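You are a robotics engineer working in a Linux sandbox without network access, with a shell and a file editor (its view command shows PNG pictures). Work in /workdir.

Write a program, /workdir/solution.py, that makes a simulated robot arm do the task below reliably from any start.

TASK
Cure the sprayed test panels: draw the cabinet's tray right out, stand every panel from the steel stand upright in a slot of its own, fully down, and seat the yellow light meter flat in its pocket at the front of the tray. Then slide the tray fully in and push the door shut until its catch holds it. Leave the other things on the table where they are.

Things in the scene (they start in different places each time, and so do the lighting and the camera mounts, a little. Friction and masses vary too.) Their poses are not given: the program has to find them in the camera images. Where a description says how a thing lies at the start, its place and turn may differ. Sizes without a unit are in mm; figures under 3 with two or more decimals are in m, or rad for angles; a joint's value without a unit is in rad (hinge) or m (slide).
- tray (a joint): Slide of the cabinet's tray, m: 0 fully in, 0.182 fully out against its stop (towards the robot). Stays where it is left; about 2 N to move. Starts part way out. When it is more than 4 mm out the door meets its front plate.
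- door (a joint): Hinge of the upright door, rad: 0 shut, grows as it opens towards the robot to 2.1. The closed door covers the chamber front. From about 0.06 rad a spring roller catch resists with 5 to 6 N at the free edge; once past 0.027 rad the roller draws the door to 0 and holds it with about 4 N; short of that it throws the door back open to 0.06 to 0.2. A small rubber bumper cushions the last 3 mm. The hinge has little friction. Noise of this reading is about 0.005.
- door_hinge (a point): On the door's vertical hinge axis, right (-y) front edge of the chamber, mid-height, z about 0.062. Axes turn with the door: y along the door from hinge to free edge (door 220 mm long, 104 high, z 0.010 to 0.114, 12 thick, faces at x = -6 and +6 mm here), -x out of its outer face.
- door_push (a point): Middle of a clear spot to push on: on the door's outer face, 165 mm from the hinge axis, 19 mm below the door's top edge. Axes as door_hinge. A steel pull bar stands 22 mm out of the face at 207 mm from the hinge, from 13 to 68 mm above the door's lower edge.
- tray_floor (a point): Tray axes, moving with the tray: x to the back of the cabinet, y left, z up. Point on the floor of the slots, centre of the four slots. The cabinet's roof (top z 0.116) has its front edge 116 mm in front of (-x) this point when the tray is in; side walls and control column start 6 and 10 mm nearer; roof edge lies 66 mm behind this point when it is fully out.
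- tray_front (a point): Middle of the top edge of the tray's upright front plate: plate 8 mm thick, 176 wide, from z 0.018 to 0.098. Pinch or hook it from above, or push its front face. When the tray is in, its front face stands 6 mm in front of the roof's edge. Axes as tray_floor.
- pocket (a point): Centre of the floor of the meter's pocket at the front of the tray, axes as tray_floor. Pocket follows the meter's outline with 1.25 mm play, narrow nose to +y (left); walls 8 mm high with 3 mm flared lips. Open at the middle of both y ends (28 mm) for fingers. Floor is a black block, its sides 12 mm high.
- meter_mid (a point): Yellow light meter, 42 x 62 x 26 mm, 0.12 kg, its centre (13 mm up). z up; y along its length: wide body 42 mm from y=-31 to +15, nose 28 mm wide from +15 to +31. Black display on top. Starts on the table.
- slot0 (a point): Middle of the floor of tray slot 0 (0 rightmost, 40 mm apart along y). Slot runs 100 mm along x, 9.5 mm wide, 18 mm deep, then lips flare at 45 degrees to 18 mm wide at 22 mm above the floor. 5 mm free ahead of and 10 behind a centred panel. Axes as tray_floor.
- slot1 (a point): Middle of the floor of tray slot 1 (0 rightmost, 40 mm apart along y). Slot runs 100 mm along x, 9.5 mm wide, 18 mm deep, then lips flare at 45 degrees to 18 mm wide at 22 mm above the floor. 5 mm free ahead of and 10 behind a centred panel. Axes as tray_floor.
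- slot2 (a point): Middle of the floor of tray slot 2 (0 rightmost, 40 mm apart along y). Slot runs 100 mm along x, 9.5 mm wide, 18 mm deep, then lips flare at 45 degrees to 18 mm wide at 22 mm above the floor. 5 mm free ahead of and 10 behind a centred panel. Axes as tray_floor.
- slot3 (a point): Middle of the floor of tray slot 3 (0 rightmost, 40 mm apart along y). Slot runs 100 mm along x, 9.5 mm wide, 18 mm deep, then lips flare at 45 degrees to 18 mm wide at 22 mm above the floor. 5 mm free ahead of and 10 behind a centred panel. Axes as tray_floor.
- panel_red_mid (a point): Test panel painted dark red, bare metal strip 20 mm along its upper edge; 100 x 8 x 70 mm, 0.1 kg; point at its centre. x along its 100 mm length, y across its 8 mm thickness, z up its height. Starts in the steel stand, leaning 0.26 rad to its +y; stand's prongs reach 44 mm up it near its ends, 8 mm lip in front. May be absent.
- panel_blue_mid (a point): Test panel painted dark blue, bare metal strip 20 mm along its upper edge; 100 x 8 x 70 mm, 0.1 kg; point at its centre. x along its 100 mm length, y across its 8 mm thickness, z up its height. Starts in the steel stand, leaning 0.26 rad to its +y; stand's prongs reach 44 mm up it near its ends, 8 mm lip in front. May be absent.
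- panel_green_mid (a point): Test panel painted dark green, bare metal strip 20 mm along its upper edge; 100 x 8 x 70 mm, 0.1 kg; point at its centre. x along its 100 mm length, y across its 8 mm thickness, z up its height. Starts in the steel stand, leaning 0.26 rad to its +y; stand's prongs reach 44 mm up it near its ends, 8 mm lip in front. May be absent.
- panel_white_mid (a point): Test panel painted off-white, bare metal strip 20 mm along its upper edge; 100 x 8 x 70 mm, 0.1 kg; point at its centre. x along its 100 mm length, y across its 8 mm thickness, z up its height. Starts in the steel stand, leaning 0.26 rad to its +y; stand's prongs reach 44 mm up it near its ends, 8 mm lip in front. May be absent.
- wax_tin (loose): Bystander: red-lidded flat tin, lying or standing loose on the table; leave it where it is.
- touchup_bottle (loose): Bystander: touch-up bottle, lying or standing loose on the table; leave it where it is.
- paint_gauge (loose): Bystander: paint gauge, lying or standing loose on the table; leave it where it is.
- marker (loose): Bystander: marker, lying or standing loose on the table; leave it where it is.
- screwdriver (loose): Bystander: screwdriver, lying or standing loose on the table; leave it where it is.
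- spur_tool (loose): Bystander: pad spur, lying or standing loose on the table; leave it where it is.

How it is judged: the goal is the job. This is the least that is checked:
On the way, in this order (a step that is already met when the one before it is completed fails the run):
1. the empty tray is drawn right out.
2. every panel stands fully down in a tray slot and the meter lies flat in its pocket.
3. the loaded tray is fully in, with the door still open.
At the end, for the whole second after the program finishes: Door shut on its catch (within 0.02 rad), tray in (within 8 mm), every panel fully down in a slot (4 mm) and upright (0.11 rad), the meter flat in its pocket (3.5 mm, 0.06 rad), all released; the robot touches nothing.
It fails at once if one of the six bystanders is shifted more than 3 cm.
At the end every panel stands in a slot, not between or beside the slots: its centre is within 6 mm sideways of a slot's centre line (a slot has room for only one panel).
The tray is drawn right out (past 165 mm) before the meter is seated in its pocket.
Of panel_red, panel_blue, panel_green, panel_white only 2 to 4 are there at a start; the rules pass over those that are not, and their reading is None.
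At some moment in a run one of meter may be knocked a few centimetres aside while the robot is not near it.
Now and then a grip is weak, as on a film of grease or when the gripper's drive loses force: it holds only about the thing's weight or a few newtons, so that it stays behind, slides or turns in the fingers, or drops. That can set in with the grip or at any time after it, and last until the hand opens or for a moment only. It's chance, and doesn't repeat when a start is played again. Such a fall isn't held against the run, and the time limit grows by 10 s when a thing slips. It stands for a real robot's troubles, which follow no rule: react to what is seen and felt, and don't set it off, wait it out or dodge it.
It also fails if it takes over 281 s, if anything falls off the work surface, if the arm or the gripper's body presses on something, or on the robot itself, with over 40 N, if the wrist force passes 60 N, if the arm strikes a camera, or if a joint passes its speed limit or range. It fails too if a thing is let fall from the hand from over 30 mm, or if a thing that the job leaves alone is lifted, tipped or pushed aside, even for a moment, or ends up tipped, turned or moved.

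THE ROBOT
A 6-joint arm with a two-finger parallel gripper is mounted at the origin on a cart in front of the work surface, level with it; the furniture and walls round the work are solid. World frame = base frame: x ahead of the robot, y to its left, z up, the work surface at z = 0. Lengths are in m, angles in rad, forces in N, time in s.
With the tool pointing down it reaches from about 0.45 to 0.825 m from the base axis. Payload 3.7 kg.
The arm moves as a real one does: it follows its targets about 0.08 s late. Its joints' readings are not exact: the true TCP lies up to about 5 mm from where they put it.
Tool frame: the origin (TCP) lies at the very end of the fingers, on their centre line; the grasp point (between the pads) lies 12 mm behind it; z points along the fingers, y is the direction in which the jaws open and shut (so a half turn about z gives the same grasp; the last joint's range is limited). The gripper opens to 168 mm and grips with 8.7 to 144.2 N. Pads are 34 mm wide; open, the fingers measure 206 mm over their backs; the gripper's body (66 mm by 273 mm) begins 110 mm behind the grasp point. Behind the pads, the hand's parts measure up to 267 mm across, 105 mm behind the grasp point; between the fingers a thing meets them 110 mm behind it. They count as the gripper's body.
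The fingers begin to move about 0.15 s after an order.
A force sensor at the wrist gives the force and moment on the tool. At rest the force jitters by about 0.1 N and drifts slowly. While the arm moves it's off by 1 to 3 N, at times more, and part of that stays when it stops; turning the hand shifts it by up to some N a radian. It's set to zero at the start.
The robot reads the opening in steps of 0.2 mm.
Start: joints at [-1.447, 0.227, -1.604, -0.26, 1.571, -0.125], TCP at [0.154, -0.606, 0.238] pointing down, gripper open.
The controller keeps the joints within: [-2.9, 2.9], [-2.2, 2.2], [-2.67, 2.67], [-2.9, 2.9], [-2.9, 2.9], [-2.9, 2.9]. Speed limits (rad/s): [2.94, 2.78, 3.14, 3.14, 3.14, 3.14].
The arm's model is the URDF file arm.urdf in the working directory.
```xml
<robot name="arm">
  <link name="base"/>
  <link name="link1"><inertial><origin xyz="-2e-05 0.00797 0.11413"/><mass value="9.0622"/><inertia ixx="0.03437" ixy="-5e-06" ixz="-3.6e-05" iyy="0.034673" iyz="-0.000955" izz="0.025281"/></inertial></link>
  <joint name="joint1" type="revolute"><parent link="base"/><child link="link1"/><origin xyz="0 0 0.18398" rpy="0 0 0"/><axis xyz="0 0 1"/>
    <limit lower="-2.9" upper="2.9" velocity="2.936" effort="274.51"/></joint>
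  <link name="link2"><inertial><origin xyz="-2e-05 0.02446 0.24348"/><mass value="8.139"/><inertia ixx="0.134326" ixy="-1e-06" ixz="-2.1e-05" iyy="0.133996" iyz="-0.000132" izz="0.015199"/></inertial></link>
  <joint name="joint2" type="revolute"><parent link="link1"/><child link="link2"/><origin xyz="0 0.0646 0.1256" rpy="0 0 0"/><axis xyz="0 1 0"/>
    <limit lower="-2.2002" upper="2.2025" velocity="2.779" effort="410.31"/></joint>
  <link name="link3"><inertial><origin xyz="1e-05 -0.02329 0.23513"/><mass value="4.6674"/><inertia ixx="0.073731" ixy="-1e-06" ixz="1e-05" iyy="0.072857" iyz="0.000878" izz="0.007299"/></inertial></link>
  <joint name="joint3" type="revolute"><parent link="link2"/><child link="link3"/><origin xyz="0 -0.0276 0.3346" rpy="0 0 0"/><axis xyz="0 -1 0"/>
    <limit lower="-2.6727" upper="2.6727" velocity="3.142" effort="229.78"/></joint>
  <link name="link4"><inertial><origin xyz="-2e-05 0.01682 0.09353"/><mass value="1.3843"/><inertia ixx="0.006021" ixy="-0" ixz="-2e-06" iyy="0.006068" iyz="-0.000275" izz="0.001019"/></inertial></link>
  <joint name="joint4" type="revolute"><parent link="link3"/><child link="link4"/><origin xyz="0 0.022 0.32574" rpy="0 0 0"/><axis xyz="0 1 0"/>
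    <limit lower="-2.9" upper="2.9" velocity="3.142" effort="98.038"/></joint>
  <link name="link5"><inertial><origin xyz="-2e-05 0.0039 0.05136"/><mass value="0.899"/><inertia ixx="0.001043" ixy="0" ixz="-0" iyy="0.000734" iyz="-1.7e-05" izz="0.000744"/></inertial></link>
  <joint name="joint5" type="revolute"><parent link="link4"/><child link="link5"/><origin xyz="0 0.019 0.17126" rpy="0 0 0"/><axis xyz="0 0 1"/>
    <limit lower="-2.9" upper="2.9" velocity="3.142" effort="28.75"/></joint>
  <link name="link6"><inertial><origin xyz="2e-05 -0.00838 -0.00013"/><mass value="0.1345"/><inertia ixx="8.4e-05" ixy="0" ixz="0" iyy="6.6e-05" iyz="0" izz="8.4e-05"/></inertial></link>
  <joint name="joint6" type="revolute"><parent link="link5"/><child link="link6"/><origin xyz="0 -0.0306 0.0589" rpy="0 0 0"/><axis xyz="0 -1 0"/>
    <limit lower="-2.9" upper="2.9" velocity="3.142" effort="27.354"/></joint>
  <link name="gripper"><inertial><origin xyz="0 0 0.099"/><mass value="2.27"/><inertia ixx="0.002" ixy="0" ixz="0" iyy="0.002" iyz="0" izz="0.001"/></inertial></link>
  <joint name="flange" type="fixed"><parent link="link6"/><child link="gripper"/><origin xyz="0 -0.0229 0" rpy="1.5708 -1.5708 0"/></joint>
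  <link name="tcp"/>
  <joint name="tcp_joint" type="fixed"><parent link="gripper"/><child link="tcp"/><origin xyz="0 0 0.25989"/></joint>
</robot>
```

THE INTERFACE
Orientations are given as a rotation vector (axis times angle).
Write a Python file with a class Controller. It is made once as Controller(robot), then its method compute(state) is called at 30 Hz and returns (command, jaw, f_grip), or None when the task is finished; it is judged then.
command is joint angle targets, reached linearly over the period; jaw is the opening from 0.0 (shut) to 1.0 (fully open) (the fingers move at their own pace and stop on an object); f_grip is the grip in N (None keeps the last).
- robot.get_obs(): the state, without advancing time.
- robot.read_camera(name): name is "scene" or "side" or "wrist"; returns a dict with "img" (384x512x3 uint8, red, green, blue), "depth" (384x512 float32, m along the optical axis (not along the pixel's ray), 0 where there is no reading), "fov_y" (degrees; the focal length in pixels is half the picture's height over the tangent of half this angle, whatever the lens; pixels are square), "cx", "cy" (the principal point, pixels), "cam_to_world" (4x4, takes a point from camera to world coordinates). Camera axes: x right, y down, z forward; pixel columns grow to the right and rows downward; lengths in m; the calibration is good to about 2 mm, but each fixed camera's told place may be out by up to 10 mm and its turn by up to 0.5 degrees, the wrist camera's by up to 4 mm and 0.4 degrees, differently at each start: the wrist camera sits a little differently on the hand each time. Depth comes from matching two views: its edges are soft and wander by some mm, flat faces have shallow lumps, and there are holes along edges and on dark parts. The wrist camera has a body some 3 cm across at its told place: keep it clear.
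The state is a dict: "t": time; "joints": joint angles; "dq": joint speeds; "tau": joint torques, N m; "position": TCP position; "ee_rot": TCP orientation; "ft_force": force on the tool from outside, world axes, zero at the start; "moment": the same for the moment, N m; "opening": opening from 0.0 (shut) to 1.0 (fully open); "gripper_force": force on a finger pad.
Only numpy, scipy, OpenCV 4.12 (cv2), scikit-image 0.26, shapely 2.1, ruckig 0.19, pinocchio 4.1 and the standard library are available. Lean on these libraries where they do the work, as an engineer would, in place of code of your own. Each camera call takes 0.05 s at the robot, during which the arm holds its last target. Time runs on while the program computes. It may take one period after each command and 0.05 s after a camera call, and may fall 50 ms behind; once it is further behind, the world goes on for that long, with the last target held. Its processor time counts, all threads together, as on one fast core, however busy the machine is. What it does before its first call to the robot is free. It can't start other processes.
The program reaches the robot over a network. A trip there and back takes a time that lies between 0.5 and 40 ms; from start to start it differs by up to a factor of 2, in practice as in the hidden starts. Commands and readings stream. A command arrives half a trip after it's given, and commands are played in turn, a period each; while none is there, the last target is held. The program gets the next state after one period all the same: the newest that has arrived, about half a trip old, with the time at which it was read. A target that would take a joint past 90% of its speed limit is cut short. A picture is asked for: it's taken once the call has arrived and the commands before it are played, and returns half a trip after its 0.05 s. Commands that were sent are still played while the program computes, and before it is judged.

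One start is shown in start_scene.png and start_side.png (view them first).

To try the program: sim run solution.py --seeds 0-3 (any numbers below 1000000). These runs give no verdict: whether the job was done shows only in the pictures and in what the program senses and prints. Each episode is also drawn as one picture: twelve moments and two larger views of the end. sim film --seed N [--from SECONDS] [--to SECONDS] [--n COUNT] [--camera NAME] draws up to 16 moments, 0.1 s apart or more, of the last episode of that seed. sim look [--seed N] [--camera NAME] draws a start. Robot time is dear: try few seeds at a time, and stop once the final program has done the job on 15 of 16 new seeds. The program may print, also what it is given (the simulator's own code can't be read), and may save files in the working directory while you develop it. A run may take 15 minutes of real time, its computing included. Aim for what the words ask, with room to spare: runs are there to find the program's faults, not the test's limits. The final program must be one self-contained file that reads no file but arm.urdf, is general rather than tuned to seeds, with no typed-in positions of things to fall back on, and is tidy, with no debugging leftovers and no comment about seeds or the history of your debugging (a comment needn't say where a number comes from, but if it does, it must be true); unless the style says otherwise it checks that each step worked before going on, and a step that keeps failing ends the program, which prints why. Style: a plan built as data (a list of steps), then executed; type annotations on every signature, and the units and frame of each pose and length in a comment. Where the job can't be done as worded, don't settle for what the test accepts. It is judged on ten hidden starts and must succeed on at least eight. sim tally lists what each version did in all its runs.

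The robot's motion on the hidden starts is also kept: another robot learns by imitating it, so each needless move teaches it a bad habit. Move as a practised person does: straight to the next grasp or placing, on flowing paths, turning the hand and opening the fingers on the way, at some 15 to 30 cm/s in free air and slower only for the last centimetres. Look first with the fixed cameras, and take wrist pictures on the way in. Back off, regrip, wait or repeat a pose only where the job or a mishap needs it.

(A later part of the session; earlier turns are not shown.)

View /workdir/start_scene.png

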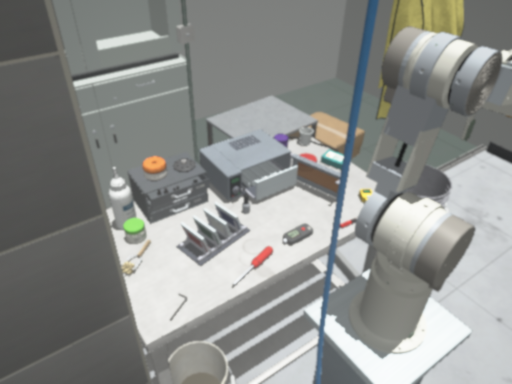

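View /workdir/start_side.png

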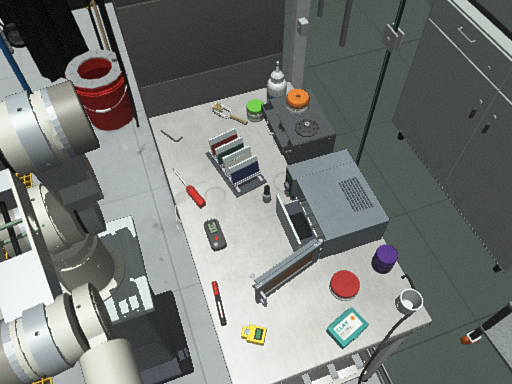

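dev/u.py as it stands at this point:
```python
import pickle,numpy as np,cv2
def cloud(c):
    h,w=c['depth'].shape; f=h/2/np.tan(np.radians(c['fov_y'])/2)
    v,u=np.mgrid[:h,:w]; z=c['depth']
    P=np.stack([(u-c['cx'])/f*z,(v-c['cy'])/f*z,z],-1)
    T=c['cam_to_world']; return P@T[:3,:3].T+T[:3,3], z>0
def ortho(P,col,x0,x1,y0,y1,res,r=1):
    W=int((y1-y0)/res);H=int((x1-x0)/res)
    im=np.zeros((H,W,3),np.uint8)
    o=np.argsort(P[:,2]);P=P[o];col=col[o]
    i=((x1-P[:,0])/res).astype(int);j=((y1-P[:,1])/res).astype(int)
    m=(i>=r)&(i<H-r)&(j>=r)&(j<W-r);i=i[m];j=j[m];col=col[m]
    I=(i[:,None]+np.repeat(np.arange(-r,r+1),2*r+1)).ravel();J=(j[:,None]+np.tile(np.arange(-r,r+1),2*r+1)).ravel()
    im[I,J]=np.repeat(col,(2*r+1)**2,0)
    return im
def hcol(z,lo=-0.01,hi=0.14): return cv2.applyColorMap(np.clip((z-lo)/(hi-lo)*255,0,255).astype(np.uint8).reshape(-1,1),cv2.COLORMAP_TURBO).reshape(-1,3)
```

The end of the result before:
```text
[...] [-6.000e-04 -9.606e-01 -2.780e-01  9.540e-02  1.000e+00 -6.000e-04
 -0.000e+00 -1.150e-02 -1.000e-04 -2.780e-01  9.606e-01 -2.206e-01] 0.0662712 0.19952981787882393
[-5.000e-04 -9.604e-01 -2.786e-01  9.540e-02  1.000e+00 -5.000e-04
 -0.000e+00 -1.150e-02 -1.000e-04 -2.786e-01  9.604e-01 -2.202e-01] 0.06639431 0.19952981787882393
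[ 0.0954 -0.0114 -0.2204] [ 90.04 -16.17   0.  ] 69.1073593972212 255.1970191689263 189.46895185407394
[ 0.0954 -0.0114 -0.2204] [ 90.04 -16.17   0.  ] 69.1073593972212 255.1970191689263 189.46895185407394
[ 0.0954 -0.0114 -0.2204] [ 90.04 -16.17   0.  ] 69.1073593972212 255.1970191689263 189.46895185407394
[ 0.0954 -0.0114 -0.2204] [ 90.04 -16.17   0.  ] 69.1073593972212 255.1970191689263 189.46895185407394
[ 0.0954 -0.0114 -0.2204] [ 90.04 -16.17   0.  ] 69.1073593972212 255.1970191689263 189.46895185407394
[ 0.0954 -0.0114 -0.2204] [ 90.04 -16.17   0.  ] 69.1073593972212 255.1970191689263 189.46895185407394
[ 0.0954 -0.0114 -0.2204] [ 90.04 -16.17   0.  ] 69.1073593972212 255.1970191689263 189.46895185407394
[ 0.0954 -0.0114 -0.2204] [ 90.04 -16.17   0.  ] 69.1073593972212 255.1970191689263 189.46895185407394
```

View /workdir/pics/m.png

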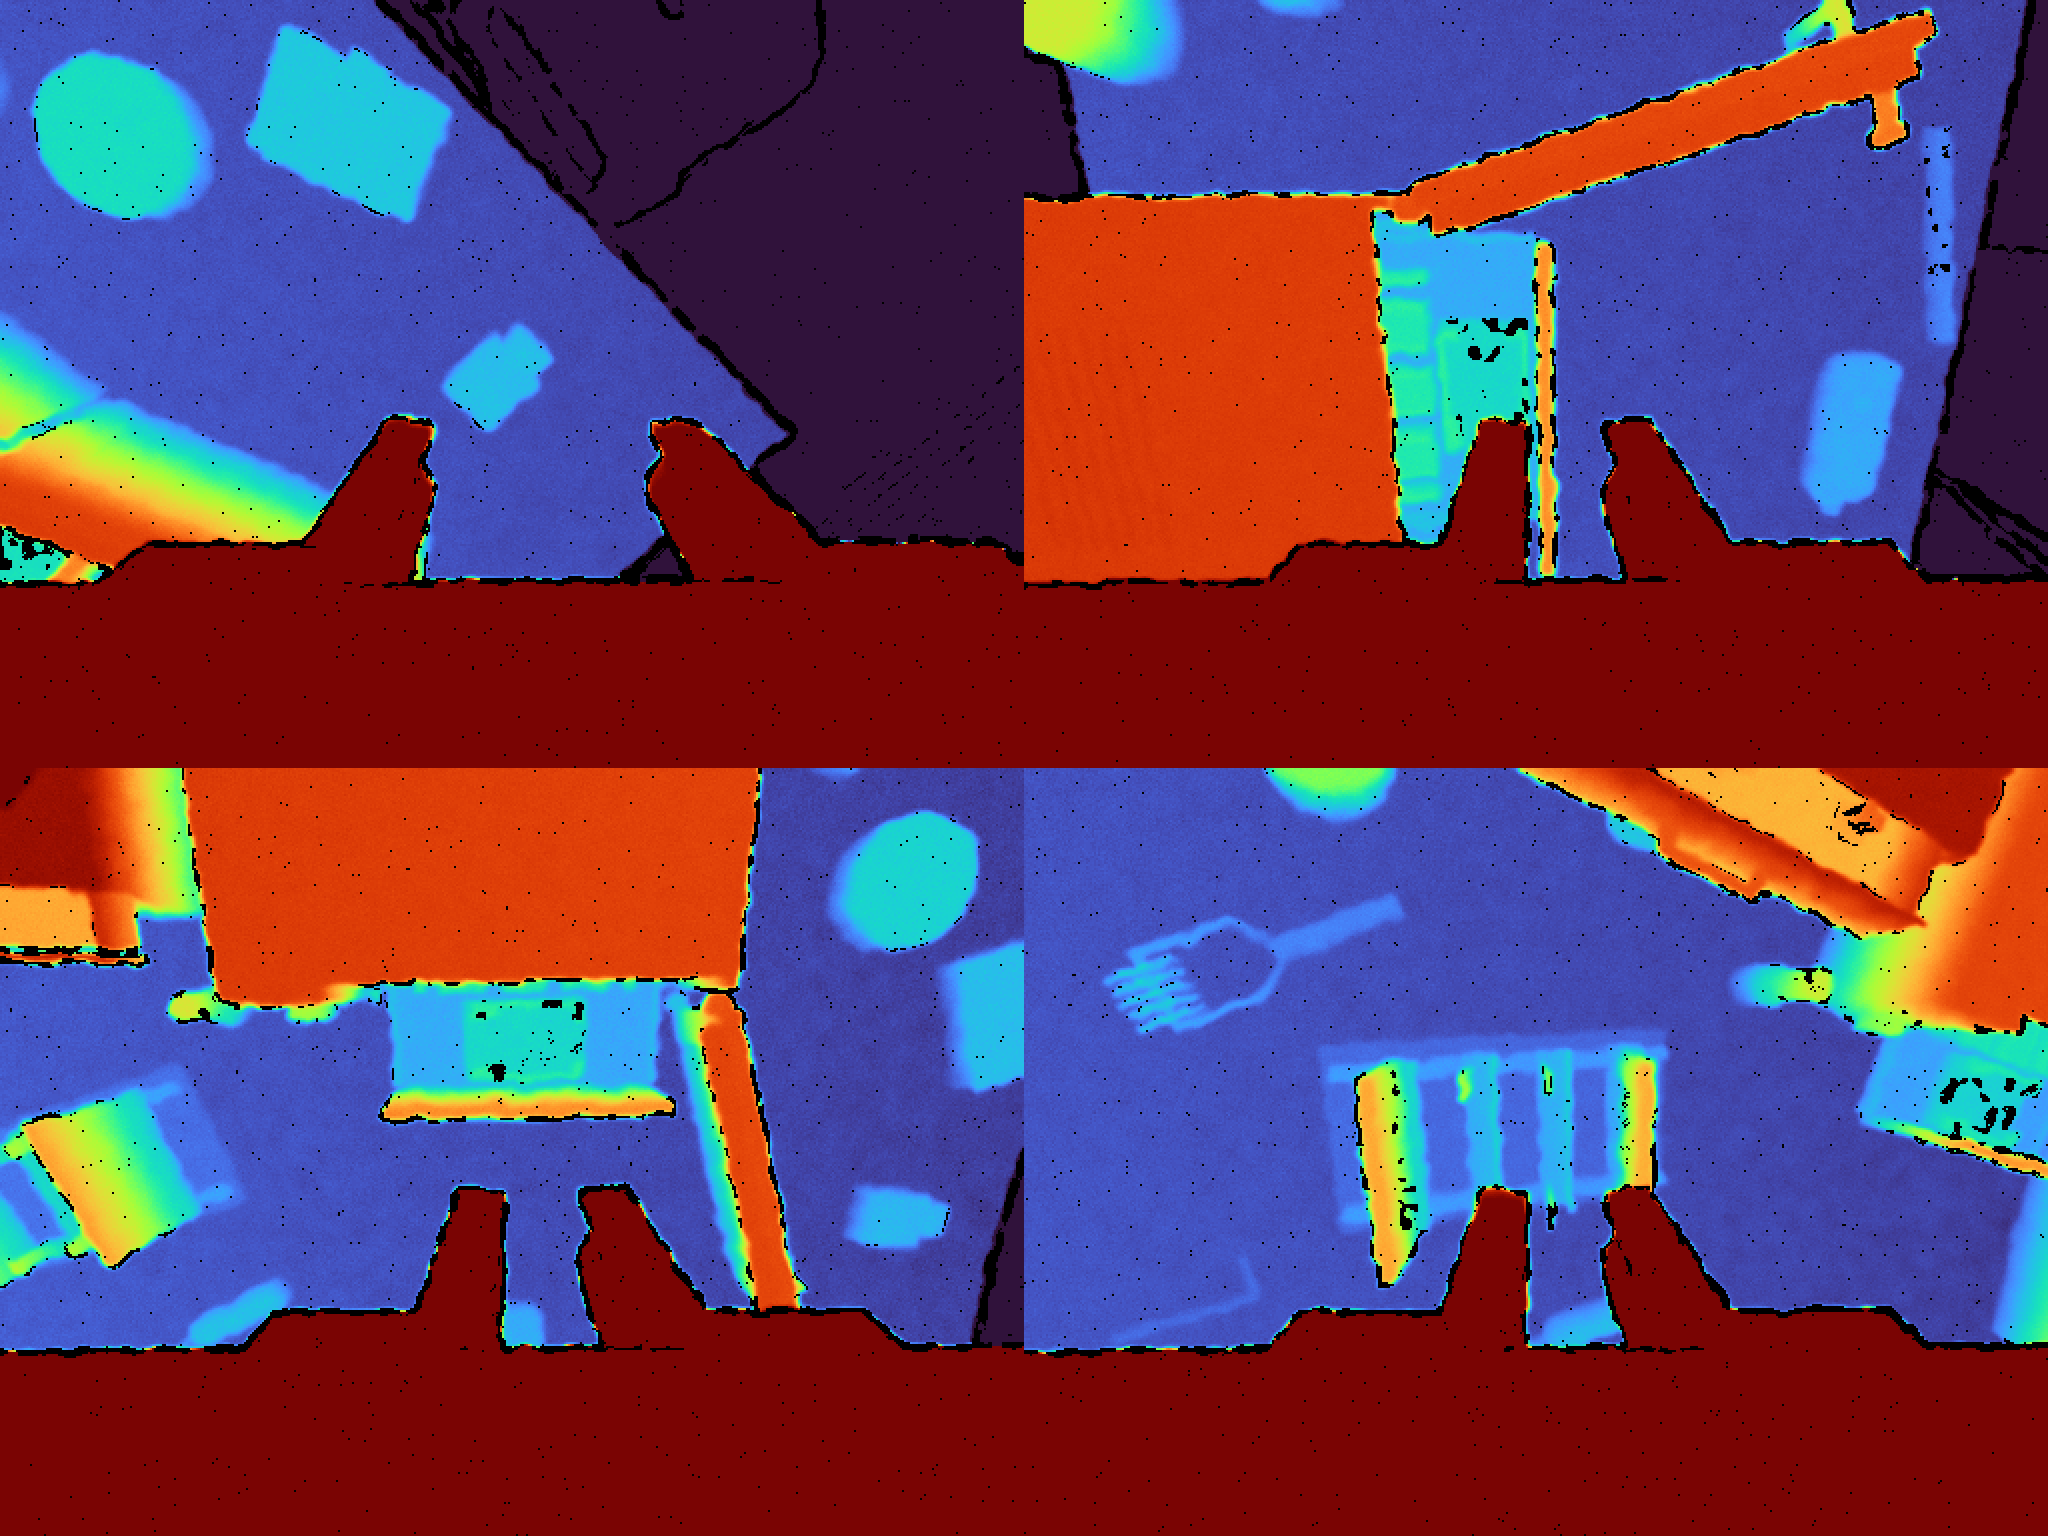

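```bash
cd /workdir; cat > dev/v3.py <<'E'
import sys;sys.path.insert(0,'dev')
from u import *
import glob
from scipy.spatial.transform import Rotation as Rot
def tool(c,st):
    P,m=cloud(c);R=Rot.from_rotvec(st['ee_rot']).as_matrix()
    return ((P-st['position'])@R)[m&(c['depth']<0.27)],c['img'][m&(c['depth']<0.27)]
def plot(Q,col):
    out=[]
    for a,b,k in((1,2,0),(0,2,1),(1,0,2)):
        im=np.zeros((640,900 if a==1 else 400,3),np.uint8)
        for g in range(-20,20):
            cv2.line(im,(im.shape[1]//2+g*40,0),(im.shape[1]//2+g*40,640),(60,60,60) if g else (0,0,160));cv2.line(im,(0,600+g*40 if b==2 else 320+g*40),(900,600+g*40 if b==2 else 320+g*40),(60,60,60) if g else (0,0,160))
        j=(Q[:,a]*4000+im.shape[1]//2).astype(int);i=(Q[:,b]*4000+(600 if b==2 else 320)).astype(int)
        m=(j>=0)&(j<im.shape[1]-1)&(i>=0)&(i<639)
        cc=hcol(Q[m,k],-0.02,0.04) if k!=2 else hcol(Q[m,k],-0.15,0)
        for di in (0,1):
            for dj in (0,1): im[i[m]+di,j[m]+dj]=cc
        out.append(im)
    return np.hstack(out)
log,pics=pickle.load(open('data/s1_27194.pkl','rb'))
d=pickle.load(open('data/cap0.pkl','rb'))
cv2.imwrite('pics/m.png',np.vstack([plot(*tool(d['wrist'],d['st'])),plot(*tool(pics[4],pics[4]['st']))]))
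ims=[pickle.load(open(f,'rb'))['wrist']['img'][170:330,:,::-1] for f in sorted(glob.glob('data/cap*'))]
cv2.imwrite('pics/m1.png',cv2.resize(np.hstack([np.vstack(ims[:4]),np.vstack(ims[4:])]),None,fx=2,fy=2))
E
python dev/v3.py
```

View /workdir/pics/m.png

View /workdir/pics/m1.png

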